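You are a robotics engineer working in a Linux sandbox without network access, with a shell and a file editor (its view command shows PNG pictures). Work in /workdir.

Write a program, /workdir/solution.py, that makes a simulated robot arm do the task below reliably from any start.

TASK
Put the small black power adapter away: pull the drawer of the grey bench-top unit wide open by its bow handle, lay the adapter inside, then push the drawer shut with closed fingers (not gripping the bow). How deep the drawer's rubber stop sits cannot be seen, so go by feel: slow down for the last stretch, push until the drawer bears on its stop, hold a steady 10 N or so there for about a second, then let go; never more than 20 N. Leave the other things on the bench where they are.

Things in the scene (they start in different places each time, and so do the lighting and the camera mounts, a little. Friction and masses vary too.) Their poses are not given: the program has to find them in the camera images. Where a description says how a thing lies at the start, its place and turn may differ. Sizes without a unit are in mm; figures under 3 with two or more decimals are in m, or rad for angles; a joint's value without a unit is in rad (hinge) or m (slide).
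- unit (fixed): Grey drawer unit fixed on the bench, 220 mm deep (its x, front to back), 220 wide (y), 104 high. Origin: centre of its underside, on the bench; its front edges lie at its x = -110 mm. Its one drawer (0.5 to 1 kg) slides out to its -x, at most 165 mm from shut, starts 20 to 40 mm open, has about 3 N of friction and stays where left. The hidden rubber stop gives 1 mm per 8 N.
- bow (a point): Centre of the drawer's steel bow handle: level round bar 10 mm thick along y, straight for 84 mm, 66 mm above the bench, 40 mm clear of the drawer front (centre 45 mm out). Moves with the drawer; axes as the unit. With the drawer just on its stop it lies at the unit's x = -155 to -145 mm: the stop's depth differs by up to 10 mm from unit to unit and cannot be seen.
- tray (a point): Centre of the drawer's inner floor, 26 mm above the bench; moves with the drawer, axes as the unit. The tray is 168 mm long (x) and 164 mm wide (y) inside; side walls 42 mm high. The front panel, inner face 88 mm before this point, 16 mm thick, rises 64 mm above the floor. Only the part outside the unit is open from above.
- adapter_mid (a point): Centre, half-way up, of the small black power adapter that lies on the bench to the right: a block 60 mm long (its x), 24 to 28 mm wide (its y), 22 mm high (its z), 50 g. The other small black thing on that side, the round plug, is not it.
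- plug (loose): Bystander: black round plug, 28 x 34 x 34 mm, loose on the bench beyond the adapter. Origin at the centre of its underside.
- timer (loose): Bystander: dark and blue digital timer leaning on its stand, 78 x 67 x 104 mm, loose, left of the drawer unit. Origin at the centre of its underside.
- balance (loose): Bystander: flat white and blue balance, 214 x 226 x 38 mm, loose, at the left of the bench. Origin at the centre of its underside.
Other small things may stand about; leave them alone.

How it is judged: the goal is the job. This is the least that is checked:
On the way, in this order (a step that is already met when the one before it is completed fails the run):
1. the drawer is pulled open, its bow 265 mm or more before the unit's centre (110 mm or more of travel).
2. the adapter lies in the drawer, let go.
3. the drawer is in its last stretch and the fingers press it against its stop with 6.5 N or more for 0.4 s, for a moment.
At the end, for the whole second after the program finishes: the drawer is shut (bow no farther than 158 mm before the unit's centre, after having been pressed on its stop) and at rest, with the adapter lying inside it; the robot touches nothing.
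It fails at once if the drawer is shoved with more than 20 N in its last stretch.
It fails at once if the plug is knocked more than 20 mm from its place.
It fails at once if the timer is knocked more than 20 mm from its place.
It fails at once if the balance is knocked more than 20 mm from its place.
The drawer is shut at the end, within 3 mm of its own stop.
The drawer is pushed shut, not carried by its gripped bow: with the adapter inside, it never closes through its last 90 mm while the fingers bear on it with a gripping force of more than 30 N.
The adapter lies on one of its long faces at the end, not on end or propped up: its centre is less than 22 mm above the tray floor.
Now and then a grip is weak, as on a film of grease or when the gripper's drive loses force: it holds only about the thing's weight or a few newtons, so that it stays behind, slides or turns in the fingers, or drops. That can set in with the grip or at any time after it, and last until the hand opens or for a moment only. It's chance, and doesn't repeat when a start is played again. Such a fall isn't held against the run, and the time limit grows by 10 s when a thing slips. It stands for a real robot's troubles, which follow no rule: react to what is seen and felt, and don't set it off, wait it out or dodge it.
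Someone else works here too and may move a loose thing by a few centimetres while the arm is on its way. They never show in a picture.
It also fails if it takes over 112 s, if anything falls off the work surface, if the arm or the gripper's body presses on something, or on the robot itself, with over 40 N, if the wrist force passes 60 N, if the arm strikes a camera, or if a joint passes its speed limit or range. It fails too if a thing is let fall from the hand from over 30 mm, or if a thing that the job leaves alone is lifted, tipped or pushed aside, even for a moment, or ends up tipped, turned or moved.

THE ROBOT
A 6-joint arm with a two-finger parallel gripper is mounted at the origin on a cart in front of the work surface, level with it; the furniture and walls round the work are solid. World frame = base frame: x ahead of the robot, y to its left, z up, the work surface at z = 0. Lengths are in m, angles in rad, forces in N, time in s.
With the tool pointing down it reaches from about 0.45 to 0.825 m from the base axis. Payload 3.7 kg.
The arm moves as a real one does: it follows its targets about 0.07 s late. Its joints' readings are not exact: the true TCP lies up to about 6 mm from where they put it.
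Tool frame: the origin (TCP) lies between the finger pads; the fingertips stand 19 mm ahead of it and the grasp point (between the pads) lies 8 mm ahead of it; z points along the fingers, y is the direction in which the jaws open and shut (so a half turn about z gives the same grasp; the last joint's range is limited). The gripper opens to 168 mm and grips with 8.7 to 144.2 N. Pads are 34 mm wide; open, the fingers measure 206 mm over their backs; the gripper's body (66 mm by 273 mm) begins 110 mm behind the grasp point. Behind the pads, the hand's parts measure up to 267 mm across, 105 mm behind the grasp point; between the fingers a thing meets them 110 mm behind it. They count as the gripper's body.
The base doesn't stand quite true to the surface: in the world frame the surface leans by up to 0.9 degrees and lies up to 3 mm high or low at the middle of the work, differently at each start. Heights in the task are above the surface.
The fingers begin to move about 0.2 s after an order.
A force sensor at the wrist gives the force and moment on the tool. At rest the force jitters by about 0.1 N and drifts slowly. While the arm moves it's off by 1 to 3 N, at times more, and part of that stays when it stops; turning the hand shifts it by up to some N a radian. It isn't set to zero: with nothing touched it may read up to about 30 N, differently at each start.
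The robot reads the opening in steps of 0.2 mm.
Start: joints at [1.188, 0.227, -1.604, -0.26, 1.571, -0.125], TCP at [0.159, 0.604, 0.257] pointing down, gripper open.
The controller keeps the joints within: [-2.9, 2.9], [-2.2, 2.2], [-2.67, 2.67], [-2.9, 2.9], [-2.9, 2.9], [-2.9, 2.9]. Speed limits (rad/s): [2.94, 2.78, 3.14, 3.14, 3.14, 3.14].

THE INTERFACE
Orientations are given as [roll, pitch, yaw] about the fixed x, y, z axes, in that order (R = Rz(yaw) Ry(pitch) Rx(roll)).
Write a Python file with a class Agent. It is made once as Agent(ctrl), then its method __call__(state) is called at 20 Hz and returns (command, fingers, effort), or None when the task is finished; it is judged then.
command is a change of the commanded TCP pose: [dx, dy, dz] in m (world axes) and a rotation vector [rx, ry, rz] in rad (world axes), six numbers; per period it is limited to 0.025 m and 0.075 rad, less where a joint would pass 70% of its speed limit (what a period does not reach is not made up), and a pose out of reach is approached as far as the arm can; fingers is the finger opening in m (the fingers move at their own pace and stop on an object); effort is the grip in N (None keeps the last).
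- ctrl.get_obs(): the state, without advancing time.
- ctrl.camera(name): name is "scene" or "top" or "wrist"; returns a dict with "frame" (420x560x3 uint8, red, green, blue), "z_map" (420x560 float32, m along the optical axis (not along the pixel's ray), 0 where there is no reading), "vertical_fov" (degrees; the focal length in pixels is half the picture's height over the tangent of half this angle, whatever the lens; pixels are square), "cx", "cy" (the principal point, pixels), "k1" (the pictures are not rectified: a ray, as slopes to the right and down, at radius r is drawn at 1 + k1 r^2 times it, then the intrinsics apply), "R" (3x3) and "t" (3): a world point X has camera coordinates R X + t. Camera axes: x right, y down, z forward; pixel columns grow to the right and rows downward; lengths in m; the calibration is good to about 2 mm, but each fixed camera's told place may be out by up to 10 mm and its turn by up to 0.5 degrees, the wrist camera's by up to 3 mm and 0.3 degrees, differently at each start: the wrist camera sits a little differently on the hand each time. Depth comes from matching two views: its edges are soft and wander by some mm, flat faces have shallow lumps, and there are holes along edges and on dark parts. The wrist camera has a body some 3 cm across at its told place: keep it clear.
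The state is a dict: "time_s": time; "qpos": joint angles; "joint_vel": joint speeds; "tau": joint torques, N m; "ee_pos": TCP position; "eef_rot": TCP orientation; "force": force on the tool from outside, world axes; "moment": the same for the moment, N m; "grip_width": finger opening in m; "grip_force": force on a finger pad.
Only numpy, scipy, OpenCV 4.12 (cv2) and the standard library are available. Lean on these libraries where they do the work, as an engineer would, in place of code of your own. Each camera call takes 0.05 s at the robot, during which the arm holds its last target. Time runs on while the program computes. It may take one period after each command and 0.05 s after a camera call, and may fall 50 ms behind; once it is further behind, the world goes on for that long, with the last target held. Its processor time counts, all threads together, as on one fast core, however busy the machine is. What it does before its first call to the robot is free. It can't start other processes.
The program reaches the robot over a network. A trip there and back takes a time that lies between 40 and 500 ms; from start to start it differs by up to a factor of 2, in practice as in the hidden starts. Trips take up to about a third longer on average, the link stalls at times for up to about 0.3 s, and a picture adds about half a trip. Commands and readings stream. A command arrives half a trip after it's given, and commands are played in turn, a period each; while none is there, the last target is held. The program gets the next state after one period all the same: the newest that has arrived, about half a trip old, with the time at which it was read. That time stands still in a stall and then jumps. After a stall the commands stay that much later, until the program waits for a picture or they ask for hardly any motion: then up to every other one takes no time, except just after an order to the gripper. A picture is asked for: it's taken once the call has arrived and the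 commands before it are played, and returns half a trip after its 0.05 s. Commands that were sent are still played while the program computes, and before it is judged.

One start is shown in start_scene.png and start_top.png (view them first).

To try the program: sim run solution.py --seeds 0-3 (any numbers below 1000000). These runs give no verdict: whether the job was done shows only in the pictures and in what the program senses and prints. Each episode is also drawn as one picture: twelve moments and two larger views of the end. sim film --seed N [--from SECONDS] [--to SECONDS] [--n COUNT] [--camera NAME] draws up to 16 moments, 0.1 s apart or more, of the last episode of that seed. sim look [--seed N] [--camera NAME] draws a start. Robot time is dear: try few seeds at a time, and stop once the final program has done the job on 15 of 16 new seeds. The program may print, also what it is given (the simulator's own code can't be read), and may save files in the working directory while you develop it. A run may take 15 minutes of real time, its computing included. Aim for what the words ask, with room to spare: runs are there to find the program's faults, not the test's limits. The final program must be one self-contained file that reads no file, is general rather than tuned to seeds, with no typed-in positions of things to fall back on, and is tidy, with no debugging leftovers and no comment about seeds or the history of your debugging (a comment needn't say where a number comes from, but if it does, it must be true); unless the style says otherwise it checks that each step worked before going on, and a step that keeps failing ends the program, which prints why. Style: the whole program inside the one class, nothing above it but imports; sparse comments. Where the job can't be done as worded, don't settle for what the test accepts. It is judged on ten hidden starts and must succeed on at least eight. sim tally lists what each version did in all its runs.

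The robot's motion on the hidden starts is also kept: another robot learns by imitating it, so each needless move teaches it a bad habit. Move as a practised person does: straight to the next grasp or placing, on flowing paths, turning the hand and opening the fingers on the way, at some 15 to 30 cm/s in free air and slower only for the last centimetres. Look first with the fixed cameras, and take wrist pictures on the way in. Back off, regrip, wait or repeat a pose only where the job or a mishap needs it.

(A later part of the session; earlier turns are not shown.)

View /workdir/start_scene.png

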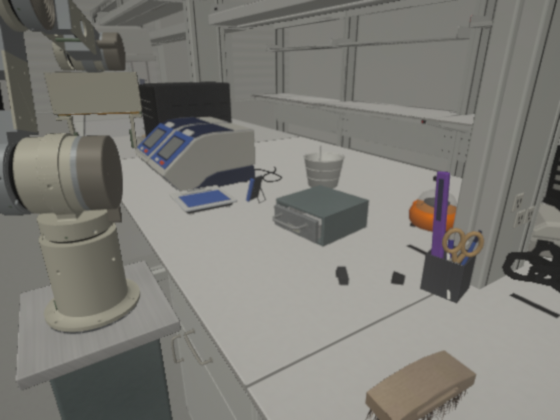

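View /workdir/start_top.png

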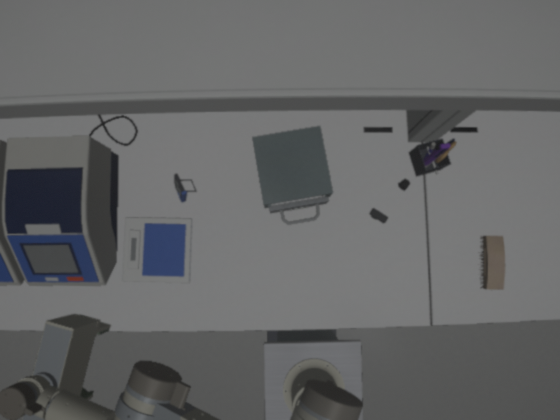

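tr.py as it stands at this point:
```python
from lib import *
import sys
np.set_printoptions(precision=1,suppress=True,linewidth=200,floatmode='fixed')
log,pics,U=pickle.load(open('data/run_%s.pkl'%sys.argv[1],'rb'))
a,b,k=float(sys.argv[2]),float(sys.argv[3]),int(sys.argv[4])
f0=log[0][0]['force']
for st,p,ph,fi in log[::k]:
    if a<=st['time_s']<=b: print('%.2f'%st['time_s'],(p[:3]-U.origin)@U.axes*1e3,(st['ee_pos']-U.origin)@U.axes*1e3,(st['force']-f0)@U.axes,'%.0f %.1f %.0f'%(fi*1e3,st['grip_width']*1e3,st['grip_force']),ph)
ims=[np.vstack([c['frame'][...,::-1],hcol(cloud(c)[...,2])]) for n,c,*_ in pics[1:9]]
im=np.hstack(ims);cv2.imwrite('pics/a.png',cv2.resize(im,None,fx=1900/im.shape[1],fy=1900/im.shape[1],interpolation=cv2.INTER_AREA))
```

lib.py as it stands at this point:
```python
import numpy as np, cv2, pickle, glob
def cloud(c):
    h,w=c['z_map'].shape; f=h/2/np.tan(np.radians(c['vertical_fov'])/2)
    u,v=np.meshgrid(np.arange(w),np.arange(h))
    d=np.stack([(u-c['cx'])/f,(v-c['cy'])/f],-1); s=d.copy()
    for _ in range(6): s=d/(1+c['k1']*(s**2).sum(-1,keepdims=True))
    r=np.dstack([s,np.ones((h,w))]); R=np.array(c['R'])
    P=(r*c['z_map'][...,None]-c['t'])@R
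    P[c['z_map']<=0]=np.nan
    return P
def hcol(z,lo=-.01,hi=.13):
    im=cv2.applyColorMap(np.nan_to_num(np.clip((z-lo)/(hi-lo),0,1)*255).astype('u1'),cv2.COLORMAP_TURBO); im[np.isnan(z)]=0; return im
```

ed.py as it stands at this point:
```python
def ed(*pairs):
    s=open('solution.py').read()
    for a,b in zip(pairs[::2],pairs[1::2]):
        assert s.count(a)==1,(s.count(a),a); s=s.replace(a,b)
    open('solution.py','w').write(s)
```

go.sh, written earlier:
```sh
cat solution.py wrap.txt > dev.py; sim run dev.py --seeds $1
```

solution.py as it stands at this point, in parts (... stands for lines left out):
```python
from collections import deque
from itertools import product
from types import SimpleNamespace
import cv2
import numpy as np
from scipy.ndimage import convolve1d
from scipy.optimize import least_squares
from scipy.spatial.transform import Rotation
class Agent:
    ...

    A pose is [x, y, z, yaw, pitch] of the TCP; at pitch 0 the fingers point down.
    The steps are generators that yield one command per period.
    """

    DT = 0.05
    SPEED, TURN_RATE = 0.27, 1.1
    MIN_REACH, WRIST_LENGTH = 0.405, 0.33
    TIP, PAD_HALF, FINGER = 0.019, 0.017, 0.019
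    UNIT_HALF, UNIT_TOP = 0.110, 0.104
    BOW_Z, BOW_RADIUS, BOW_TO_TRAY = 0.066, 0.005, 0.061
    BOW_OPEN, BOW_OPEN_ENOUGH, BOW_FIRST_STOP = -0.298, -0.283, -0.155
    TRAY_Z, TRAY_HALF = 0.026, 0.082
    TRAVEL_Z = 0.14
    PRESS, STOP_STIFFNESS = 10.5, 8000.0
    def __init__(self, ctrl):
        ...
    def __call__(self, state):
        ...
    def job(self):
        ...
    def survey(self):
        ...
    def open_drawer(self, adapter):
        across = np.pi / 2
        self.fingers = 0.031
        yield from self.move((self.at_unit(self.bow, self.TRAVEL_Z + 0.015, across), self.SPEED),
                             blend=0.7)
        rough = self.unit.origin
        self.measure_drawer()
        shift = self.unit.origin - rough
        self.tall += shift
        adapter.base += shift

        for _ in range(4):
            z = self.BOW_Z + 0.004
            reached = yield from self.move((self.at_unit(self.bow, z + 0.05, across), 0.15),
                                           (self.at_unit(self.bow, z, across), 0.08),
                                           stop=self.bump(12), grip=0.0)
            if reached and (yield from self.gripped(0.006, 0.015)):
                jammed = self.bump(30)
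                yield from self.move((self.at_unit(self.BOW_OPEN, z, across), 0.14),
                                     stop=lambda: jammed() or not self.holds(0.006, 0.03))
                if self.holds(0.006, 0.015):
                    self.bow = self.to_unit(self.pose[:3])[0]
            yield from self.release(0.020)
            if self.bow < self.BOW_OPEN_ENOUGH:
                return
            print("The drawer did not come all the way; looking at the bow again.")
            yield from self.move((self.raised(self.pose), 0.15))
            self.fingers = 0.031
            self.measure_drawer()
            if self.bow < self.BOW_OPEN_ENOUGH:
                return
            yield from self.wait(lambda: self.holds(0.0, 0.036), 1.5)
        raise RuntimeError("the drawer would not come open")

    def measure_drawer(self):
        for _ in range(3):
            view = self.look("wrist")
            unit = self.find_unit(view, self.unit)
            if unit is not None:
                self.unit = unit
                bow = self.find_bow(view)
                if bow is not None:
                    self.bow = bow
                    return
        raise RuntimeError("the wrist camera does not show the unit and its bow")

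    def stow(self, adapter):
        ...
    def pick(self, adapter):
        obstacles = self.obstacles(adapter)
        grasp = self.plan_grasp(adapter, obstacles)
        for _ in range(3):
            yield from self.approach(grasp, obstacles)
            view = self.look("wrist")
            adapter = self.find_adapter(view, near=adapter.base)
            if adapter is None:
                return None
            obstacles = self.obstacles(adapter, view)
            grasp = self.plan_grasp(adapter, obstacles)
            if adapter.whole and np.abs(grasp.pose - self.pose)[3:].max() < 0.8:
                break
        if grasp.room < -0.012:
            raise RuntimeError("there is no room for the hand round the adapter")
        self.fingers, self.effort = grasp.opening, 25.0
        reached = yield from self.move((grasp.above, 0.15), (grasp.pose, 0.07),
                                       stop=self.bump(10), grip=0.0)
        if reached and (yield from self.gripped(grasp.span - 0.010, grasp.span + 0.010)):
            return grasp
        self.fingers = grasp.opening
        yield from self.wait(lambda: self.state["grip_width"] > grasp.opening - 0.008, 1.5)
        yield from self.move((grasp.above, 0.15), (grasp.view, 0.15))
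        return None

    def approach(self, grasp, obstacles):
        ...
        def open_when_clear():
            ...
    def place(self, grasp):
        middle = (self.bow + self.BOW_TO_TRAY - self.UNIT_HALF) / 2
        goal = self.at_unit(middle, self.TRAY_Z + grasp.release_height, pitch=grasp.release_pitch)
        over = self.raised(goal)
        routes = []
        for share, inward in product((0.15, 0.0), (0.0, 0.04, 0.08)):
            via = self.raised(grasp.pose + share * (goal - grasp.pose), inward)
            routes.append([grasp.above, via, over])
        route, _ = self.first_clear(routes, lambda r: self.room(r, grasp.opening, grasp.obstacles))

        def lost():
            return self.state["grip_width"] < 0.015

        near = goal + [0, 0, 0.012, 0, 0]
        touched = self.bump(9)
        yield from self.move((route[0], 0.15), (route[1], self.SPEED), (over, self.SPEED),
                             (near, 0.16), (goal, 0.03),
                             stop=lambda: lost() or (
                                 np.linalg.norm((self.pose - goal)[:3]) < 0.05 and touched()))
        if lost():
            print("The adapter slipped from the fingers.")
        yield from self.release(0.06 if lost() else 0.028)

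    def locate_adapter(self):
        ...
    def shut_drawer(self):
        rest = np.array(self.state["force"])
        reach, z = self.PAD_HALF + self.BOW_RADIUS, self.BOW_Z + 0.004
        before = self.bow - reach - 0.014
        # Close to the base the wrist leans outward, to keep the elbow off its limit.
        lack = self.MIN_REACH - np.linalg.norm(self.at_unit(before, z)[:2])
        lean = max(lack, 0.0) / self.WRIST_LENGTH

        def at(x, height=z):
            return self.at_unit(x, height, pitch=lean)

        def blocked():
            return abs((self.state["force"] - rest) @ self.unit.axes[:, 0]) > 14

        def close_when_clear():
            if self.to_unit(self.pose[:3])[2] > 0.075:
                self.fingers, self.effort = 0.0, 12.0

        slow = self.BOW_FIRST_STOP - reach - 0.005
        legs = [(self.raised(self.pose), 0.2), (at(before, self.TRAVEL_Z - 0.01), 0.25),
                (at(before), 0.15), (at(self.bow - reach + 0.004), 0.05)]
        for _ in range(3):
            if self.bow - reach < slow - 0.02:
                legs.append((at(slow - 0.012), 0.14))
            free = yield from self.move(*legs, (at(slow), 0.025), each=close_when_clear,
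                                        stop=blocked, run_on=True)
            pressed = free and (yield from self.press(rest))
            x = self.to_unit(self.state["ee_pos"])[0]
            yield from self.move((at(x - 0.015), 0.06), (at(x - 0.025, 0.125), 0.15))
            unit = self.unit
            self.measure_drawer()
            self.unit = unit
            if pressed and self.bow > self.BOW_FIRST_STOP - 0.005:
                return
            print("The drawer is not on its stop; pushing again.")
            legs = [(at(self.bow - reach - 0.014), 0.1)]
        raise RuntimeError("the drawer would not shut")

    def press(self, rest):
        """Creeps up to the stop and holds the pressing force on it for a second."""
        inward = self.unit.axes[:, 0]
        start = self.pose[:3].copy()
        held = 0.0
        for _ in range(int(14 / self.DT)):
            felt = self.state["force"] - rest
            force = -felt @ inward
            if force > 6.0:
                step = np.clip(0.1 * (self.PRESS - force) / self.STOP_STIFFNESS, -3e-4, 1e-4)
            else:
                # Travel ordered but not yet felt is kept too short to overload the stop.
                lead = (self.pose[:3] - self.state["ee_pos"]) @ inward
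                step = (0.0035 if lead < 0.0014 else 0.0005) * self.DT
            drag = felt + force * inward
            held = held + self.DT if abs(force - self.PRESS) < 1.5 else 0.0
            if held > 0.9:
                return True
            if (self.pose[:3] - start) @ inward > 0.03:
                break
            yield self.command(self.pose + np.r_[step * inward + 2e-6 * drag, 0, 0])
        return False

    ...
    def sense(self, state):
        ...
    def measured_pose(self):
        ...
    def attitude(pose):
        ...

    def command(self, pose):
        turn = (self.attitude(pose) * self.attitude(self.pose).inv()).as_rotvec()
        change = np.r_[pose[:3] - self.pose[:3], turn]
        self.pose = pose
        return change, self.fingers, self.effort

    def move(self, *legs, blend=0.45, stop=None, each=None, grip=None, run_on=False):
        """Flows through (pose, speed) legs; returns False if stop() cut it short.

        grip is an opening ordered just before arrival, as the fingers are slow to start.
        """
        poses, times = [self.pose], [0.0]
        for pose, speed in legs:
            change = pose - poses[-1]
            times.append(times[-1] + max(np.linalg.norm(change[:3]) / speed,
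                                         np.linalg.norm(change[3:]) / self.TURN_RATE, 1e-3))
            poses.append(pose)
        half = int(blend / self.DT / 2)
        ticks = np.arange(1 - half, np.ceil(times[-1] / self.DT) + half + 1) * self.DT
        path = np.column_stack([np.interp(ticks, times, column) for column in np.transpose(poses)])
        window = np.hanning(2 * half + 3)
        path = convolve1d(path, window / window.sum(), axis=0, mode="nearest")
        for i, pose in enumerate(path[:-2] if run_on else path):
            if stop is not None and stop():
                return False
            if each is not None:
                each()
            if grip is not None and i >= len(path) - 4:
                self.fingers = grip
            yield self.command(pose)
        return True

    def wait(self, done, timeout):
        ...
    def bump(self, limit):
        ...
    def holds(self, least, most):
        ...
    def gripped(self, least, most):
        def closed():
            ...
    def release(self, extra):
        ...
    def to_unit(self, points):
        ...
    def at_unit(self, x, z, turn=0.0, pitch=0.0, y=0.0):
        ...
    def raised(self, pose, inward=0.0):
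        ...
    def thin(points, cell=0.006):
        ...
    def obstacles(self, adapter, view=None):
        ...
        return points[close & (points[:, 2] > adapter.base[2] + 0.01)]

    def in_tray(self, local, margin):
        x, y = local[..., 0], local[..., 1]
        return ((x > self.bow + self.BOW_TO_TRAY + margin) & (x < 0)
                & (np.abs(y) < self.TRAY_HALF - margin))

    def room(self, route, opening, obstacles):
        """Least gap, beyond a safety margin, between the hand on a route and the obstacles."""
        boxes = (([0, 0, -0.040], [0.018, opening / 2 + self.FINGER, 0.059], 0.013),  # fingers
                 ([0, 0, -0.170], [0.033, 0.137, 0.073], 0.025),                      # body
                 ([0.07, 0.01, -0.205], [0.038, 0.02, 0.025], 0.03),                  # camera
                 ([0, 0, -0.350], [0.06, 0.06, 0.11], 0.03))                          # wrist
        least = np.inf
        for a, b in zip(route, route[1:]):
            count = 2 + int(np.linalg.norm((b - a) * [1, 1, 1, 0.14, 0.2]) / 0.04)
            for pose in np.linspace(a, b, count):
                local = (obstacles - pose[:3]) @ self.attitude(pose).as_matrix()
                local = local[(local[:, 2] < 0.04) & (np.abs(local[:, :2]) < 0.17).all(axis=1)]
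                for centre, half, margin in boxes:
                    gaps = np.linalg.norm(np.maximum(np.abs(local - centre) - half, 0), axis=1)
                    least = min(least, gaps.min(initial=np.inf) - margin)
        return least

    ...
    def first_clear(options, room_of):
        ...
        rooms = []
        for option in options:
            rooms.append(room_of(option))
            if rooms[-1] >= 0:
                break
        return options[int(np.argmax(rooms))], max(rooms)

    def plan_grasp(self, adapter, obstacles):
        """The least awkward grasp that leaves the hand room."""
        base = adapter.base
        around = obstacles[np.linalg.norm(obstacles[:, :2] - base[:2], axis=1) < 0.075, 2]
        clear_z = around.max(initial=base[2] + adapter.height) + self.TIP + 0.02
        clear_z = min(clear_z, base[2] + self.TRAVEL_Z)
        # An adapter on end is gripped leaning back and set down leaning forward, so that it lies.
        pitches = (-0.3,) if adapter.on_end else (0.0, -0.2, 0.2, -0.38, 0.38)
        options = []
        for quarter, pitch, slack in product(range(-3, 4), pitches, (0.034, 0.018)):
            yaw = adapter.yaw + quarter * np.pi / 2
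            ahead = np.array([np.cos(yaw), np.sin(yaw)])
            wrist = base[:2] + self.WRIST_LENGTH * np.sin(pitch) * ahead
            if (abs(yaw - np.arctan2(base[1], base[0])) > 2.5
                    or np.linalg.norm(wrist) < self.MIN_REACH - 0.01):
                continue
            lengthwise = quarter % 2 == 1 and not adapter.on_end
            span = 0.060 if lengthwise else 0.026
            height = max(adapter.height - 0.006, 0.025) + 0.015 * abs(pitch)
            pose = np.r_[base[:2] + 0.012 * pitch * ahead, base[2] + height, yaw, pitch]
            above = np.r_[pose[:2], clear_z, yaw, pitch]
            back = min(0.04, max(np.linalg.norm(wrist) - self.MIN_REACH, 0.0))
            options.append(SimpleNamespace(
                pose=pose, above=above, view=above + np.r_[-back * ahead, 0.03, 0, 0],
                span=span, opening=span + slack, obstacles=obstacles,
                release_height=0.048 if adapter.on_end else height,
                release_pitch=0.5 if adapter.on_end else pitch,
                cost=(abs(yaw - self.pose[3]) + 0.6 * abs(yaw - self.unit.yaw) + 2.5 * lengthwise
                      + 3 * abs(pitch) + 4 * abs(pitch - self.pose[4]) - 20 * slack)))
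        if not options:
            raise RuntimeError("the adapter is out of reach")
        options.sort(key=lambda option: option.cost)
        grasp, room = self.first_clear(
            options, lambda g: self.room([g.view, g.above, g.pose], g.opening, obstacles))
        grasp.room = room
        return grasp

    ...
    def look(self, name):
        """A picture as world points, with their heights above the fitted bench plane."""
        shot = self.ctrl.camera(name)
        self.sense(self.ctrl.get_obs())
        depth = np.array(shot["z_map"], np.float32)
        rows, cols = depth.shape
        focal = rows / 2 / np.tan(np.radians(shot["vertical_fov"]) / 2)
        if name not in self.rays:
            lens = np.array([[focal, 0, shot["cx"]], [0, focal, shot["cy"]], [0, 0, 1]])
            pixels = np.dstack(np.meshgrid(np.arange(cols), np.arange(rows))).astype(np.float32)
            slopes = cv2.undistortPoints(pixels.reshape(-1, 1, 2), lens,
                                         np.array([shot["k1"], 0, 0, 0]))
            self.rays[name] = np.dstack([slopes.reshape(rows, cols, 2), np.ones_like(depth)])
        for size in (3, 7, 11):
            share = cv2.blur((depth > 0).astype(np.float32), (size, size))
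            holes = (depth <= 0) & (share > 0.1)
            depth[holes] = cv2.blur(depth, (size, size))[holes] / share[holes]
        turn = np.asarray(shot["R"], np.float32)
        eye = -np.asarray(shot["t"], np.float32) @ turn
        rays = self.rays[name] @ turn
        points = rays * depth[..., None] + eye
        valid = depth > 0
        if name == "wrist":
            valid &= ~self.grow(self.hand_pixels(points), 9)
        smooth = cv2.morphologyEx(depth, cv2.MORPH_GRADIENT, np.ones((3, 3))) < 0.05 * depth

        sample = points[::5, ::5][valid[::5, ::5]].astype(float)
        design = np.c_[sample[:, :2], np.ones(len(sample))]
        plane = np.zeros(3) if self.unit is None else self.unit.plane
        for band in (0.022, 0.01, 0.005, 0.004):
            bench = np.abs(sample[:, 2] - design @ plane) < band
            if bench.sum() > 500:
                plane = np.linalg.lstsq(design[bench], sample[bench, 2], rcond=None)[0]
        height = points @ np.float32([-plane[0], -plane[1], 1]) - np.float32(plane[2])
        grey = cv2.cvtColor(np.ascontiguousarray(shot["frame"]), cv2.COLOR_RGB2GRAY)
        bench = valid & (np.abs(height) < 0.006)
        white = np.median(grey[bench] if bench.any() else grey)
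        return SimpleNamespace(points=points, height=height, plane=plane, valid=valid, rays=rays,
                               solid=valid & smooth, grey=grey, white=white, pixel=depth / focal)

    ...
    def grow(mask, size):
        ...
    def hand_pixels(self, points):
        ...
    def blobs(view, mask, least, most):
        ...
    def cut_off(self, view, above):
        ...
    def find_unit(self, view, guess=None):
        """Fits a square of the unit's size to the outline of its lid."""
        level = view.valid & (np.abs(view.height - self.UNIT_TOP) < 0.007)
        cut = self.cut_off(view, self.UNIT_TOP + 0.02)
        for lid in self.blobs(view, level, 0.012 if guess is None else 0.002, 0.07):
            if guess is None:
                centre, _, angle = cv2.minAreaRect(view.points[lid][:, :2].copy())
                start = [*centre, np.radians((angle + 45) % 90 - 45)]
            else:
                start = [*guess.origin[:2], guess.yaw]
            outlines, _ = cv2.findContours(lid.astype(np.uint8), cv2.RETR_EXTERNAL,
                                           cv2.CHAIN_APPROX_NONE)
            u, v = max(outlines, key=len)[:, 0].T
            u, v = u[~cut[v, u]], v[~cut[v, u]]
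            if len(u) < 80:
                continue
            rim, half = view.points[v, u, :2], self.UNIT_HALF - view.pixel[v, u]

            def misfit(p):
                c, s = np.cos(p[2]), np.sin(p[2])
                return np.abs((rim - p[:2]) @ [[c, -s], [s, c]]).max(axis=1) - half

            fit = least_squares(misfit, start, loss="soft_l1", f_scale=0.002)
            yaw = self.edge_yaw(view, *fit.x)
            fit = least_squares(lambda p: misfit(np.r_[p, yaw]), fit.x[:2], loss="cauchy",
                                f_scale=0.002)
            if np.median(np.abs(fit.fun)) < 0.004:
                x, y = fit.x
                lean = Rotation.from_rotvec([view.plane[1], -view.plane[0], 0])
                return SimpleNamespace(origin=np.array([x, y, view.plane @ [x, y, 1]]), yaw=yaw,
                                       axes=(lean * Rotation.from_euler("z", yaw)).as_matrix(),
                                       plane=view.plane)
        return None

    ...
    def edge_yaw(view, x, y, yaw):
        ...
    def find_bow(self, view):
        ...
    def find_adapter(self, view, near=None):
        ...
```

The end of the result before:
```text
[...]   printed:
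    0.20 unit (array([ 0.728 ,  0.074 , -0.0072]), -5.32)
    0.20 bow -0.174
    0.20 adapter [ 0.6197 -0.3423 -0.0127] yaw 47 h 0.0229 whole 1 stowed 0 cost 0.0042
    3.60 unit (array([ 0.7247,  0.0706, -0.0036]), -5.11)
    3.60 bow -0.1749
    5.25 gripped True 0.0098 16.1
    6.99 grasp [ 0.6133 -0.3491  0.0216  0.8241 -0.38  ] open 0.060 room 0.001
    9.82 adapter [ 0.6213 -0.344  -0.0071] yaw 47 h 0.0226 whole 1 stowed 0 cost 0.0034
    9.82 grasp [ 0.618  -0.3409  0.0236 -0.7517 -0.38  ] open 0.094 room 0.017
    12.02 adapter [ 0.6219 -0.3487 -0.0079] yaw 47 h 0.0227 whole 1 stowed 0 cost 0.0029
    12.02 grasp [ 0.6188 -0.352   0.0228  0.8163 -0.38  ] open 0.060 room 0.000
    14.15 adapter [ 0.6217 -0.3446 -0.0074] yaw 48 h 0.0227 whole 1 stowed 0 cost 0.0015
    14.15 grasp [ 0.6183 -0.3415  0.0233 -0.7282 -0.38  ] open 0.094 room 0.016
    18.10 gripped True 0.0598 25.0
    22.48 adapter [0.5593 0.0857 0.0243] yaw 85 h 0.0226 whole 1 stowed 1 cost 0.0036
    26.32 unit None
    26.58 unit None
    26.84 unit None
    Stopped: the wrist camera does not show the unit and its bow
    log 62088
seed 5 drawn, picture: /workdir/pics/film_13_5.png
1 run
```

```bash
cd /workdir; python3 tr.py 88746 5.4 7.6 2;python3 tr.py 88746 14.2 15.4 2; python3 tr.py 88746 17.2 19.4 2; python3 tr.py 88746 23.2 25.4 2; echo; python3 tr.py 62088 20.5 28 2
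```

View /workdir/pics/film_13_5.png

View /workdir/pics/a.png

```text
5.45 [-177.3   -0.0   70.0] [-177.2    0.2   70.3] [-0.1  0.0  0.1] 0 25.7 0 open_drawer/gripped/gripped/wait
5.56 [-177.3   -0.0   70.0] [-177.1    0.3   70.7] [-0.0  0.1 -0.0] 0 10.3 0 open_drawer/gripped/gripped/wait
5.66 [-178.0   -0.0   70.0] [-177.0    0.3   70.7] [ 0.5 -1.3 -1.9] 0 9.8 15 open_drawer/move
5.76 [-182.3   -0.0   70.0] [-177.0    0.3   70.7] [ 0.4 -1.6 -1.9] 0 9.8 15 open_drawer/move
5.85 [-192.0   -0.0   70.0] [-177.1    0.3   70.7] [ 0.8 -1.8 -1.7] 0 9.8 15 open_drawer/move
5.96 [-205.3   -0.0   70.0] [-178.0    0.3   70.7] [ 4.5 -1.3 -0.7] 0 9.8 15 open_drawer/move
6.06 [-219.3   -0.0   70.0] [-182.9    0.3   70.6] [ 5.5 -0.2  2.8] 0 9.8 15 open_drawer/move
6.15 [-233.3   -0.0   70.0] [-192.4    0.4   70.5] [5.0 0.6 1.4] 0 9.8 15 open_drawer/move
6.25 [-247.3   -0.0   70.0] [-206.3    0.5   70.5] [ 3.9  0.7 -2.7] 0 9.8 15 open_drawer/move
6.36 [-261.3   -0.0   70.0] [-222.1    0.6   70.5] [ 4.1  1.1 -5.9] 0 9.8 15 open_drawer/move
6.46 [-275.2   -0.0   70.0] [-236.3    0.7   70.4] [ 4.1  1.6 -6.7] 0 9.8 15 open_drawer/move
6.56 [-287.4   -0.0   70.0] [-250.4    0.8   70.3] [ 3.5  1.3 -7.1] 0 9.8 15 open_drawer/move
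6.66 [-295.0   -0.0   70.0] [-264.5    0.9   70.2] [ 4.9  2.8 -7.5] 0 9.8 15 open_drawer/move
6.76 [-297.7   -0.0   70.0] [-278.3    1.0   70.2] [ 3.5  2.8 -8.6] 0 9.8 15 open_drawer/move
6.85 [-298.0   -0.0   70.0] [-289.4    1.1   70.2] [  3.2   3.1 -11.4] 0 9.8 15 open_drawer/move
6.95 [-298.0   -0.0   70.0] [-296.9    1.1   70.3] [  1.6   3.5 -16.5] 30 9.8 15 open_drawer/release/wait
7.06 [-298.0   -0.0   70.0] [-298.8    1.1   70.3] [  2.3   4.2 -16.7] 30 9.8 15 open_drawer/release/wait
7.16 [-298.0   -0.0   70.0] [-298.7    1.1   70.1] [ 1.4  4.1 -9.8] 30 9.8 15 open_drawer/release/wait
7.26 [-298.0   -0.0   70.0] [-298.5    1.1   70.0] [-0.1  4.0 -8.0] 30 9.8 15 open_drawer/release/wait
7.36 [-298.0    0.0   70.3] [-297.6    0.2   70.6] [ 0.2 -0.3  0.3] 30 16.2 0 stow/pick/approach/move
7.45 [-298.0    0.0   74.4] [-297.2    0.1   70.9] [ 0.1  0.0 -0.0] 30 26.9 0 stow/pick/approach/move
7.56 [-298.1    0.1   87.9] [-297.2    0.1   70.9] [-0.0  0.0 -0.1] 30 29.4 0 stow/pick/approach/move
14.28 [-173.5    0.0   54.6] [-173.6    0.9   70.0] [ 0.6 -0.8 -1.8] 0 27.7 25 stow/place/move
14.38 [-173.5    0.0   52.4] [-173.9    0.7   61.7] [ 0.5 -0.8 -1.5] 0 27.7 25 stow/place/move
14.48 [-173.5    0.0   51.3] [-173.2    0.7   58.3] [ 0.5 -0.5 -0.6] 0 27.7 25 stow/place/move
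14.58 [-173.5    0.0   51.0] [-172.5    0.7   56.5] [ 0.7 -0.4 -0.4] 0 27.7 25 stow/place/move
14.68 [-173.5   -0.0   51.0] [-172.8    0.6   54.0] [ 0.5 -0.4 -0.7] 56 27.7 25 stow/place/release/wait
14.77 [-173.5   -0.0   51.0] [-173.2    0.5   52.3] [ 0.5 -0.3 -0.7] 56 27.7 25 stow/place/release/wait
14.87 [-173.5   -0.0   51.0] [-173.3    0.4   51.8] [ 0.5 -0.4 -0.7] 56 27.7 25 stow/place/release/wait
14.98 [-173.5   -0.0   51.0] [-173.3    0.4   51.8] [ 0.5 -0.5 -0.4] 56 27.7 25 stow/place/release/wait
15.07 [-173.5   -0.0   51.0] [-173.3    0.4   51.8] [ 0.4 -0.5  0.0] 56 28.4 0 stow/place/release/wait
15.18 [-173.5    0.0   51.2] [-173.2    0.4   51.9] [ 0.4 -0.4  0.1] 56 40.9 0 shut_drawer/move
17.29 [-325.4   -0.0   70.1] [-331.6    0.4   98.9] [ 0.3 -0.5  0.1] 0 0.5 0 shut_drawer/move
17.39 [-319.7   -0.0   70.0] [-332.9    0.1   82.5] [ 0.3 -0.6 -1.5] 0 0.5 0 shut_drawer/move
17.48 [-311.6   -0.0   70.0] [-332.5    0.0   72.7] [ 1.3 -0.2 -1.0] 0 0.5 0 shut_drawer/move
17.59 [-300.0   -0.0   70.0] [-329.2    0.1   68.4] [-0.6 -0.3 -1.9] 0 0.5 0 shut_drawer/move
17.68 [-286.4   -0.0   70.0] [-323.2    0.4   70.2] [-0.4 -0.1 -0.2] 0 0.5 0 shut_drawer/move
17.78 [-272.4   -0.0   70.0] [-314.3    0.6   72.3] [-4.0 -1.2 -2.7] 0 0.5 2 shut_drawer/move
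17.89 [-258.4   -0.0   70.0] [-303.2    0.6   72.2] [-4.4 -1.2  1.1] 0 0.5 2 shut_drawer/move
17.99 [-244.4   -0.0   70.0] [-289.6    0.5   72.1] [-4.4 -1.7  4.2] 0 0.5 2 shut_drawer/move
18.08 [-230.4   -0.0   70.0] [-276.7    0.4   71.9] [-3.7 -1.0  4.3] 0 0.5 2 shut_drawer/move
18.19 [-216.5   -0.0   70.0] [-261.6    0.4   71.8] [-4.3 -2.6  4.0] 0 0.5 2 shut_drawer/move
18.29 [-204.1   -0.0   70.0] [-247.5    0.3   71.8] [-3.4 -2.2  4.2] 0 0.5 2 shut_drawer/move
18.39 [-195.4   -0.0   70.0] [-233.5    0.2   71.9] [-3.7 -2.3  5.0] 0 0.5 2 shut_drawer/move
18.49 [-190.7   -0.0   70.0] [-219.6    0.2   71.9] [-3.6 -2.4  3.9] 0 0.5 2 shut_drawer/move
18.59 [-188.0   -0.0   70.0] [-206.4    0.1   71.7] [-3.3 -1.6  4.1] 0 0.5 2 shut_drawer/move
18.68 [-185.6   -0.0   70.0] [-196.9    0.1   71.4] [-2.1 -0.8  3.5] 0 0.5 2 shut_drawer/move
18.78 [-183.5   -0.0   70.0] [-191.2    0.1   70.8] [-2.0 -0.6  3.3] 0 0.5 2 shut_drawer/move
18.89 [-182.4   -0.0   70.0] [-188.5    0.1   70.8] [-2.4 -2.1  1.4] 0 0.5 2 shut_drawer/move
18.99 [-182.1   -0.0   70.0] [-186.4    0.2   70.9] [-2.8 -3.0 -0.8] 0 0.5 2 shut_drawer/press
19.09 [-182.0   -0.0   70.0] [-184.1    0.1   70.9] [-2.6 -3.3  0.3] 0 0.5 2 shut_drawer/press
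19.19 [-181.7   -0.0   70.0] [-182.3    0.1   70.8] [-2.6 -2.9  2.3] 0 0.5 2 shut_drawer/press
19.28 [-181.3   -0.0   70.0] [-181.7    0.2   70.8] [-2.5 -2.6  2.6] 0 0.5 1 shut_drawer/press
19.38 [-181.0   -0.0   70.0] [-181.8    0.3   70.7] [-2.2 -2.3  1.4] 0 0.5 1 shut_drawer/press
23.28 [-167.3   -0.3   70.3] [-168.3    0.2   70.8] [-2.7 -1.5  0.4] 0 0.5 2 shut_drawer/press
23.38 [-167.0   -0.3   70.3] [-167.9    0.2   70.8] [-2.6 -1.4  0.3] 0 0.5 2 shut_drawer/press
23.49 [-166.6   -0.3   70.3] [-167.6    0.2   70.8] [-2.6 -1.1  0.4] 0 0.5 2 shut_drawer/press
23.59 [-166.3   -0.3   70.3] [-167.3    0.2   70.7] [-4.4 -1.5  2.0] 0 0.5 2 shut_drawer/press
23.69 [-166.2   -0.3   70.3] [-167.0    0.2   70.7] [-6.7 -2.0  3.4] 0 0.5 3 shut_drawer/press
23.79 [-166.1   -0.3   70.3] [-166.7    0.2   70.7] [-8.5 -2.1  4.9] 0 0.5 4 shut_drawer/press
23.89 [-166.1   -0.3   70.3] [-166.5    0.2   70.6] [-9.9 -2.3  6.2] 0 0.5 5 shut_drawer/press
23.98 [-166.1   -0.3   70.4] [-166.4    0.2   70.6] [-10.2  -2.4   6.5] 0 0.5 5 shut_drawer/press
24.06 [-166.1   -0.3   70.4] [-166.4    0.2   70.6] [-10.2  -2.4   6.2] 0 0.5 5 shut_drawer/press
24.06 [-166.1   -0.3   70.4] [-166.4    0.2   70.6] [-10.2  -2.4   6.2] 0 0.5 5 shut_drawer/press
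24.06 [-166.1   -0.3   70.4] [-166.4    0.2   70.6] [-10.2  -2.4   6.2] 0 0.5 5 shut_drawer/press
24.38 [-166.1   -0.3   70.5] [-166.4    0.2   70.7] [-10.2  -2.3   6.2] 0 0.5 5 shut_drawer/press
24.49 [-166.1   -0.4   70.5] [-166.4    0.2   70.6] [-10.0  -2.2   6.3] 0 0.5 5 shut_drawer/press
24.59 [-166.1   -0.4   70.5] [-166.4    0.2   70.6] [-9.9 -2.1  7.0] 0 0.5 5 shut_drawer/press
24.69 [-166.2   -0.4   70.5] [-166.5    0.2   70.6] [-10.0  -2.1   7.0] 0 0.5 5 shut_drawer/move
24.78 [-167.1   -0.3   70.5] [-166.5    0.2   70.6] [-10.1  -2.1   7.1] 0 0.5 5 shut_drawer/move
24.88 [-170.1   -0.3   70.4] [-166.5    0.2   70.6] [-10.0  -2.0   7.1] 0 0.5 5 shut_drawer/move
24.99 [-175.0   -0.2   70.9] [-166.5    0.2   70.6] [-10.1  -2.2   7.0] 0 0.5 5 shut_drawer/move
25.07 [-180.0   -0.1   75.1] [-166.7    0.2   70.6] [-6.3 -1.4  6.0] 0 0.5 4 shut_drawer/move
25.19 [-183.8   -0.0   84.9] [-169.3   -0.1   70.6] [ 1.4 -0.7 -0.1] 0 0.5 0 shut_drawer/move
25.27 [-186.7   -0.0   98.7] [-173.9   -0.4   70.5] [ 0.9 -0.8 -0.4] 0 0.5 0 shut_drawer/move
25.39 [-189.1   -0.0  112.0] [-180.5   -0.2   74.5] [ 0.1 -0.5 -1.6] 0 0.5 0 shut_drawer/move

20.53 [-170.3  -12.4  135.6] [-149.9  -92.3  142.8] [ 0.1 -0.5 -0.2] 0 59.8 15 stow/place/move
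20.64 [-173.0   -1.9  125.9] [-156.9  -63.8  142.4] [ 0.0 -0.8 -1.0] 0 59.8 15 stow/place/move
20.74 [-173.6    0.6  111.5] [-163.2  -37.9  142.0] [ 0.1 -0.5 -1.2] 0 59.8 15 stow/place/move
20.84 [-173.6    0.5   95.7] [-168.0  -15.0  141.3] [-0.2  1.9  0.5] 0 59.8 15 stow/place/move
20.95 [-173.6    0.3   81.2] [-170.6    0.1  134.8] [-0.1  1.9  2.2] 0 59.8 15 stow/place/move
21.04 [-173.5    0.2   70.8] [-171.7    3.4  121.7] [0.1 0.7 1.8] 0 59.8 15 stow/place/move
21.15 [-173.5    0.1   65.1] [-173.4    2.3  101.2] [ 0.6 -0.8 -0.1] 0 59.8 15 stow/place/move
21.24 [-173.5    0.1   61.8] [-174.1    1.5   85.2] [ 1.1  0.1 -0.6] 0 59.8 15 stow/place/move
21.33 [-173.5    0.0   59.1] [-174.8    1.0   72.6] [ 1.0  0.5 -1.1] 0 59.8 15 stow/place/move
21.44 [-173.5    0.0   57.4] [-175.1    0.9   64.3] [ 0.3 -0.3 -2.0] 0 59.8 15 stow/place/move
21.53 [-173.5    0.0   56.8] [-174.0    0.8   62.7] [ 0.1 -0.1 -0.6] 0 59.8 15 stow/place/move
21.65 [-173.5   -0.0   56.7] [-172.7    0.7   61.7] [ 0.3 -0.3  0.1] 0 59.8 15 stow/place/move
21.74 [-173.5   -0.0   56.7] [-172.9    0.5   59.4] [ 0.3 -0.3 -0.6] 88 59.8 15 stow/place/release/wait
21.82 [-173.5   -0.0   56.7] [-173.2    0.3   57.8] [0.4 0.4 1.4] 88 59.8 15 stow/place/release/wait
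21.93 [-173.5   -0.0   56.7] [-173.2    0.2   57.4] [0.1 0.2 1.6] 88 59.8 15 stow/place/release/wait
22.04 [-173.5   -0.0   56.7] [-173.2    0.2   57.4] [0.2 0.2 1.4] 88 59.8 15 stow/place/release/wait
22.14 [-173.5   -0.0   56.7] [-173.2    0.2   57.4] [ 0.2 -0.1  0.3] 88 67.4 0 stow/place/release/wait
22.53 [-173.5    0.0   57.8] [-173.4    0.1   57.0] [ 0.2 -0.0  0.1] 88 87.7 0 shut_drawer/move
22.62 [-173.5    0.1   64.0] [-173.4    0.1   56.9] [ 0.3 -0.1  0.1] 88 87.7 0 shut_drawer/move
22.73 [-173.5    0.3   77.8] [-173.4    0.1   56.9] [ 0.2 -0.0  0.3] 88 87.7 0 shut_drawer/move
22.82 [-173.6    0.6   96.7] [-173.9    0.1   57.4] [ 0.4 -0.1 -1.2] 0 87.7 0 shut_drawer/move
22.93 [-174.7    0.8  115.8] [-175.2   -0.0   64.6] [-0.3 -0.1 -2.6] 0 87.7 0 shut_drawer/move
23.02 [-181.3    1.0  130.1] [-174.7    0.3   80.8] [ 0.4 -0.1 -0.7] 0 87.7 0 shut_drawer/move
23.13 [-197.1    1.0  136.5] [-174.2    0.6  103.3] [-0.3 -0.4 -0.3] 0 87.7 0 shut_drawer/move
23.23 [-220.0    0.8  136.8] [-175.8    0.7  123.6] [ 1.0 -0.3  2.0] 0 78.2 0 shut_drawer/move
23.33 [-244.9    0.6  135.3] [-185.8    0.2  135.1] [1.7 0.0 1.9] 0 63.2 0 shut_drawer/move
23.42 [-269.9    0.5  133.8] [-201.6   -0.1  137.9] [ 1.9 -0.4  1.2] 0 50.2 0 shut_drawer/move
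23.53 [-294.6    0.3  132.2] [-229.9   -0.3  136.9] [-0.6  0.7 -0.1] 0 32.1 0 shut_drawer/move
23.63 [-316.1    0.1  128.9] [-254.9   -0.4  135.7] [-1.1 -0.7 -0.0] 0 16.7 0 shut_drawer/move
23.73 [-329.2    0.0  121.0] [-279.7   -0.5  134.6] [-1.1 -0.5 -1.0] 0 3.2 0 shut_drawer/move
23.82 [-333.6    0.0  108.3] [-299.3   -0.5  133.8] [-0.7  0.0 -1.2] 0 0.5 0 shut_drawer/move
23.93 [-334.0   -0.0   93.7] [-319.1   -0.2  131.8] [-2.0 -0.2  1.0] 0 0.5 0 shut_drawer/move
24.03 [-333.3   -0.0   80.8] [-327.2    0.1  123.6] [-1.2 -0.6  2.5] 0 0.5 0 shut_drawer/move
24.12 [-330.9   -0.0   72.9] [-331.1   -0.1  108.7] [ 0.2 -1.2  0.5] 0 0.5 0 shut_drawer/move
24.23 [-326.8   -0.0   70.2] [-333.7   -0.6   89.1] [-0.2  0.2 -1.3] 0 0.5 0 shut_drawer/move
24.32 [-321.5   -0.0   70.0] [-334.6   -0.9   75.7] [-0.4 -0.0 -1.6] 0 0.5 0 shut_drawer/move
24.43 [-314.2   -0.0   70.0] [-333.7   -0.9   67.2] [-0.3  0.2 -1.6] 0 0.5 0 shut_drawer/move
24.53 [-303.6   -0.0   70.0] [-328.2   -0.4   66.4] [-0.5 -0.4 -1.5] 0 0.5 0 shut_drawer/move
24.63 [-297.2   -0.0   70.0] [-319.4    0.2   70.1] [-14.8  -1.7   2.6] 0 0.5 10 shut_drawer/move
24.71 [-298.1   -0.0   70.0] [-312.7    0.3   71.4] [-4.8 -0.6 -2.4] 0 0.5 2 shut_drawer/move
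24.83 [-301.1   -0.0   70.0] [-298.8    0.3   71.2] [ 0.7 -0.6  1.2] 0 0.5 1 shut_drawer/move
24.93 [-306.2   -0.0   70.0] [-295.9   -0.1   69.6] [ 0.8 -0.4 -2.1] 0 0.5 0 shut_drawer/move
25.02 [-312.1   -0.0   70.0] [-298.2   -0.3   69.7] [ 0.9 -0.3  0.1] 0 0.5 0 shut_drawer/move
25.13 [-318.1   -0.0   70.0] [-302.2   -0.3   70.6] [ 1.0 -0.6  0.7] 0 0.5 0 shut_drawer/move
25.23 [-324.1   -0.0   70.1] [-307.4   -0.1   70.7] [ 0.7 -0.4 -0.0] 0 0.5 0 shut_drawer/move
25.32 [-329.8   -0.0   71.8] [-313.2    0.0   70.6] [ 0.4 -0.2 -0.1] 0 0.5 0 shut_drawer/move
25.43 [-334.3   -0.0   78.0] [-319.8    0.1   70.5] [ 0.5  0.2 -0.1] 0 0.5 0 shut_drawer/move
25.53 [-337.7   -0.0   89.6] [-326.2    0.1   70.6] [ 0.5 -0.1 -0.0] 0 0.5 0 shut_drawer/move
25.62 [-340.5   -0.0  103.7] [-332.0   -0.0   72.0] [ 0.2 -0.2 -1.0] 0 0.5 0 shut_drawer/move
25.73 [-342.7   -0.0  115.9] [-337.7   -0.2   79.0] [ 1.3  0.1 -0.4] 0 0.5 0 shut_drawer/move
25.83 [-344.0   -0.0  122.8] [-341.3   -0.2   91.8] [-0.4 -0.3 -1.5] 0 0.5 0 shut_drawer/move
25.93 [-344.3   -0.0  124.9] [-342.0    0.1  108.2] [-0.2 -0.1  0.6] 0 0.5 0 shut_drawer/move
26.03 [-344.4   -0.0  125.0] [-342.2    0.4  121.4] [-0.1 -0.1  2.2] 0 0.5 0
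```

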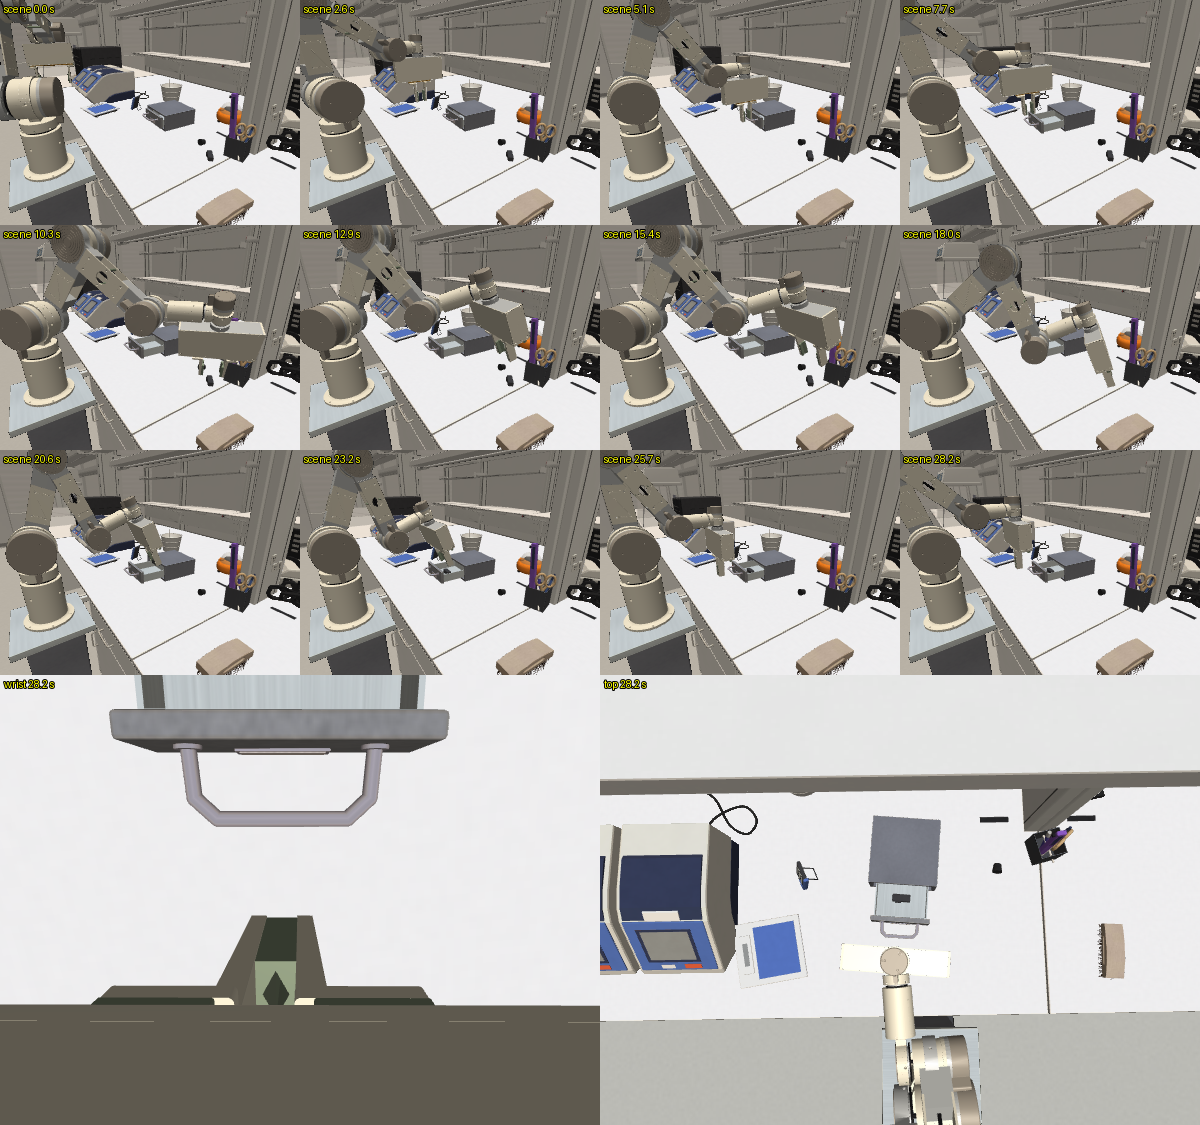

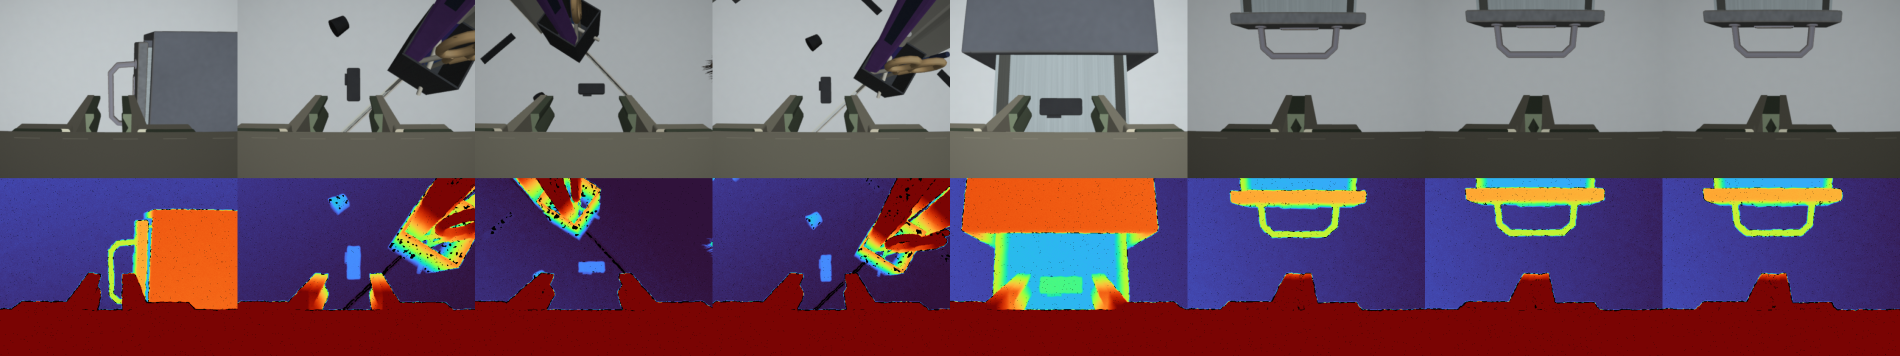

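```bash
cd /workdir; cat > kin.py <<'E'
from lib import *
from scipy.spatial.transform import Rotation as Ro
log,_,U=pickle.load(open('data/run_62088.pkl','rb'))
q=np.array([l[0]['qpos'] for l in log]);p=np.array([l[0]['ee_pos'] for l in log]);Z=Ro.from_euler('xyz',[l[0]['eef_rot'] for l in log]).as_matrix()[:,:,2]
print([(round(l[0]['time_s'],1),round(l[0]['qpos'][2].item(),2),round(l[0]['grip_force'])) for l in log[300::8]])
e=np.c_[np.cos(q[:,0]),np.sin(q[:,0]),0*q[:,0]];k=np.array([0,0,1.])+0*e;n=np.cross(k,e)
d=lambda a:e*np.sin(a)[:,None]+k*np.cos(a)[:,None]
A=np.stack([k,e,n,d(q[:,1]),d(q[:,1]-q[:,2]),d(q[:,1]-q[:,2]+q[:,3]),Z],-1).reshape(-1,7)
x=np.linalg.lstsq(A,p.ravel(),rcond=None)[0];print(x,abs(A@x-p.ravel()).max())
def q3(r,z,pit):
    w=np.array([r+x[6]*np.sin(pit),z+x[6]*np.cos(pit)]);w[0]=np.sqrt(w[0]**2-x[2]**2)
    j=w-x[5]*np.array([np.cos(pit),-np.sin(pit)])-[x[1],x[0]]
    return -np.arccos((j@j-x[3]**2-x[4]**2)/2/x[3]/x[4])
for pit in(0,.05,-.2,-.3,-.38):
    print(pit,[(z,next(round(float(r),3) for r in np.arange(.8,.2,-.002) if q3(r,z,pit)<-2.63)) for z in(.025,.055,.07,.14,.2)])
E
python3 kin.py 2>/dev/null
```

```text
[(16.4, -1.91, 0), (16.8, -1.9, 0), (17.2, -1.89, 0), (17.6, -1.87, 0), (18.1, -1.87, 0), (18.4, -1.87, 15), (18.9, -1.9, 15), (19.2, -1.92, 15), (19.6, -2.11, 15), (20.1, -2.28, 15), (20.4, -2.38, 15), (20.8, -2.42, 15), (21.2, -2.41, 15), (21.6, -2.39, 15), (22.0, -2.39, 15), (22.7, -2.39, 0), (23.1, -2.42, 0), (23.5, -2.49, 0), (23.9, -2.53, 0), (24.3, -2.59, 0), (24.7, -2.55, 2), (25.1, -2.51, 0), (25.5, -2.58, 0), (25.9, -2.58, 0)]
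[ 3.09580000e-01 -1.66533454e-16  7.80000000e-02  3.34600000e-01
  3.25740000e-01  2.30160000e-01  2.94390000e-01] 8.881784197001252e-16
```

```bash
cd /workdir; python3 - <<'E'
from ed import ed
ed('WRIST_LENGTH = 0.405, 0.33','WRIST_LENGTH = 0.405, 0.294',
'''            grasp = self.plan_grasp(adapter, obstacles)
            if adapter.whole''','''            grasp = self.plan_grasp(adapter, obstacles, caution=0.5)
            if adapter.whole''',
'grasp.room < -0.012','grasp.room < -0.006',
'grasp.opening, 25.0','grasp.opening, 18.0',
'def room(self, route, opening, obstacles):','def room(self, route, opening, obstacles, caution=0.6):',
'np.inf) - margin)','np.inf) - caution * margin)',
'def plan_grasp(self, adapter, obstacles):','def plan_grasp(self, adapter, obstacles, caution=1.0):',
'g.opening, obstacles))\n        grasp.room','g.opening, obstacles, caution))\n        grasp.room',
'''            return abs((self.state["force"] - rest) @ self.unit.axes[:, 0]) > 14''',
'''            return np.min((rest - self.forces)[-2:] @ self.unit.axes[:, 0]) > 12''',
'''(at(before), 0.15), (at(self.bow - reach + 0.004), 0.05)]''','''(at(before), 0.15), (at(self.bow - reach + 0.008), 0.05)]''',
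'reach - 0.005\n','reach - 0.003\n','2e-6 * drag','6e-6 * drag','held > 0.9','held > 0.8',
'blend=0.45','blend=0.55',
'''across), 0.14),
''','''across), 0.14), blend=0.8,
''',
'''        rough = self.unit.origin
        self.measure_drawer()
        shift = self.unit.origin - rough
''','''        rough = self.unit
        self.measure_drawer()
        if self.unit is rough:
            raise RuntimeError("the wrist camera does not show the unit")
        shift = self.unit.origin - rough.origin
''',
'''            unit = self.find_unit(view, self.unit)
            if unit is not None:
                self.unit = unit
                bow = self.find_bow(view)
                if bow is not None:
                    self.bow = bow
                    return
        raise RuntimeError("the wrist camera does not show the unit and its bow")''',
'''            self.unit = self.find_unit(view, self.unit) or self.unit
            bow = self.find_bow(view)
            if bow is not None:
                self.bow = bow
                return
        raise RuntimeError("the wrist camera does not show the bow")''',
'''        self.sense(self.ctrl.get_obs())
''','''        self.sense(self.ctrl.get_obs())
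        still = np.abs(self.state["joint_vel"]).max() < 0.02
        if still and np.linalg.norm(self.state["ee_pos"] - self.pose[:3]) > 0.005:
            self.pose = self.measured_pose()
''',
'''            fit = least_squares(lambda p: misfit(np.r_[p, yaw]), fit.x[:2], loss="cauchy",
                                f_scale=0.002)''','''            # The light pull towards the start holds a direction that no edge in view fixes.
            fit = least_squares(lambda p: np.r_[misfit(np.r_[p, yaw]), 3 * (p - start[:2])],
                                fit.x[:2], loss="cauchy", f_scale=0.002)''',
'0.012 if guess is None else 0.002','0.012 if guess is None else 0.004',
'goal + [0, 0, 0.012, 0, 0]','goal + [0, 0, 0.016, 0, 0]','(goal, 0.03)','(goal, 0.035)')
s=open('wrap.txt').read()
s=s.replace('def plan_grasp(s,a,o):','def plan_grasp(s,a,o,**k):').replace('plan_grasp(a,o)','plan_grasp(a,o,**k)')
s=s.replace("'min q3","'vec',((pr[-1][0]['force']-sh[0][0]['force'])@s.unit.axes).round(1),'min q3")
open('wrap.txt','w').write(s)
E
sh go.sh 5-8
```

```text
seed 5: ran (27.08 s, 0.2 s of it while the program computed)
  peaks (forces smoothed over 0.04 s; joint_speed as a share of its limit): {'wrist_N': 13.23, 'joint_speed': 0.43}
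  printed:
    0.20 unit (array([ 0.7277,  0.0721, -0.0073]), -5.32)
    0.20 bow -0.174
    0.20 adapter [ 0.6197 -0.3423 -0.0127] yaw 47 h 0.0229 whole 1 stowed 0 cost 0.0042
    3.65 unit (array([ 0.7247,  0.0706, -0.0037]), -5.08)
    3.65 bow -0.1748
    5.41 gripped True 0.0098 21.5
    7.57 grasp [ 0.6136 -0.3471  0.0216  0.8241 -0.38  ] open 0.060 room 0.001
    10.49 adapter [ 0.6213 -0.3445 -0.0071] yaw 47 h 0.0227 whole 1 stowed 0 cost 0.0018
    10.49 grasp [ 0.6182 -0.3478  0.0236  0.8192 -0.38  ] open 0.060 room 0.012
    13.34 gripped True 0.0277 18.0
    17.82 adapter [0.5581 0.0852 0.0242] yaw -5 h 0.0226 whole 1 stowed 1 cost 0.0028
    25.67 unit (array([ 0.7285,  0.0688, -0.0036]), -5.1)
    25.67 bow -0.1542
    Done: the adapter is in the drawer and the drawer is shut.
    log 62088
    press: bow by touch -0.1520 peak 10.4 last 10.2 dur 2.8 vec [-10.   -1.1   7.9] min q3 -2.59
seed 6: ran (29.26 s, 0.18 s of it while the program computed)
  peaks (forces smoothed over 0.04 s; joint_speed as a share of its limit): {'wrist_N': 12.52, 'joint_speed': 0.28}
  printed:
    0.18 unit (array([0.7202, 0.1317, 0.0027]), -2.52)
    0.18 bow -0.1797
    0.18 adapter [ 0.4545 -0.3453  0.0059] yaw -48 h 0.0248 whole 1 stowed 0 cost 0.0091
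    3.57 unit (array([0.7209, 0.1287, 0.0026]), -2.84)
    3.57 bow -0.1789
    5.36 gripped True 0.0098 17.1
    7.51 grasp [ 0.4552 -0.3483  0.0308 -0.8374  0.    ] open 0.060 room 0.108
    11.22 adapter [ 0.4522 -0.3455  0.0048] yaw -56 h 0.0226 whole 1 stowed 0 cost 0.0032
    11.22 grasp [ 0.4522 -0.3455  0.0298 -0.9706  0.    ] open 0.060 room 0.122
    13.12 gripped True 0.0277 18.0
    17.58 adapter [0.5492 0.1379 0.0312] yaw -3 h 0.0224 whole 1 stowed 1 cost 0.0032
    27.84 unit (array([0.7229, 0.1298, 0.0027]), -2.8)
    27.84 bow -0.1464
    Done: the adapter is in the drawer and the drawer is shut.
    log 67896
    press: bow by touch -0.1437 peak 10.3 last 10.1 dur 5.2 vec [-10.1  -0.3   7.1] min q3 -2.55
seed 7: ran (29.82 s, 0.28 s of it while the program computed)
  peaks (forces smoothed over 0.04 s; joint_speed as a share of its limit): {'wrist_N': 25.92, 'joint_speed': 0.44}
  printed:
    0.19 unit None
    0.53 unit (array([0.6584, 0.0538, 0.0001]), -6.33)
    0.53 bow -0.1811
    0.53 adapter [ 0.4962 -0.3328 -0.0054] yaw 68 h 0.0229 whole 1 stowed 0 cost 0.0036
    3.87 unit (array([0.6585, 0.0545, 0.0026]), -6.13)
    3.87 bow -0.186
    5.61 gripped True 0.0098 20.1
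    7.66 grasp [ 0.4962 -0.3321  0.022   1.1859  0.    ] open 0.060 room inf
    10.48 adapter [ 0.4942 -0.3336 -0.003 ] yaw 67 h 0.0225 whole 1 stowed 0 cost 0.0026
    10.48 grasp [ 0.4942 -0.3336  0.022   1.1673  0.    ] open 0.060 room inf
    12.50 gripped True 0.0279 18.0
    16.57 adapter [0.4855 0.0745 0.0278] yaw -6 h 0.0223 whole 1 stowed 1 cost 0.0040
    28.38 unit (array([0.6622, 0.0567, 0.002 ]), -6.19)
    28.38 bow -0.1505
    Done: the adapter is in the drawer and the drawer is shut.
    log 40530
    press: bow by touch -0.1469 peak 9.7 last 9.4 dur 6.6 vec [-9.7  0.   0.9] min q3 -2.67
seed 8: ran (29.01 s, 0.18 s of it while the program computed)
  peaks (forces smoothed over 0.04 s; joint_speed as a share of its limit): {'wrist_N': 12.69, 'joint_speed': 0.37}; upsets: ['adapter was moved 16 mm at 9.8 s']
  printed:
    0.21 unit (array([0.6719, 0.1108, 0.0005]), 6.51)
    0.21 bow -0.1687
    0.21 adapter [ 0.5491 -0.2516  0.0023] yaw 3 h 0.0218 whole 1 stowed 0 cost 0.0060
    3.75 unit (array([ 0.6696,  0.1131, -0.0013]), 6.52)
    3.75 bow -0.1681
    5.55 gripped True 0.0098 16.0
    7.75 grasp [ 0.5468 -0.2494  0.0254  0.0463  0.    ] open 0.060 room 0.064
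    10.74 adapter [ 0.5575 -0.2353 -0.0001] yaw 1 h 0.0227 whole 1 stowed 0 cost 0.0044
    10.74 grasp [ 0.5575 -0.2353  0.0249  0.0099  0.    ] open 0.060 room 0.026
    12.94 gripped True 0.0279 18.0
    16.84 adapter [0.4967 0.0957 0.0259] yaw 7 h 0.0226 whole 1 stowed 1 cost 0.0046
    27.58 unit (array([ 0.6719,  0.1161, -0.0014]), 6.43)
    27.58 bow -0.1462
    Done: the adapter is in the drawer and the drawer is shut.
    log 13318
    press: bow by touch -0.1426 peak 10.7 last 10.2 dur 5.6 vec [-9.9  0.4  6.4] min q3 -2.67
seed 5 drawn, picture: /workdir/pics/film_17_5.png
seed 6 drawn, picture: /workdir/pics/film_17_6.png
seed 7 drawn, picture: /workdir/pics/film_17_7.png
seed 8 drawn, picture: /workdir/pics/film_17_8.png
4 run
```

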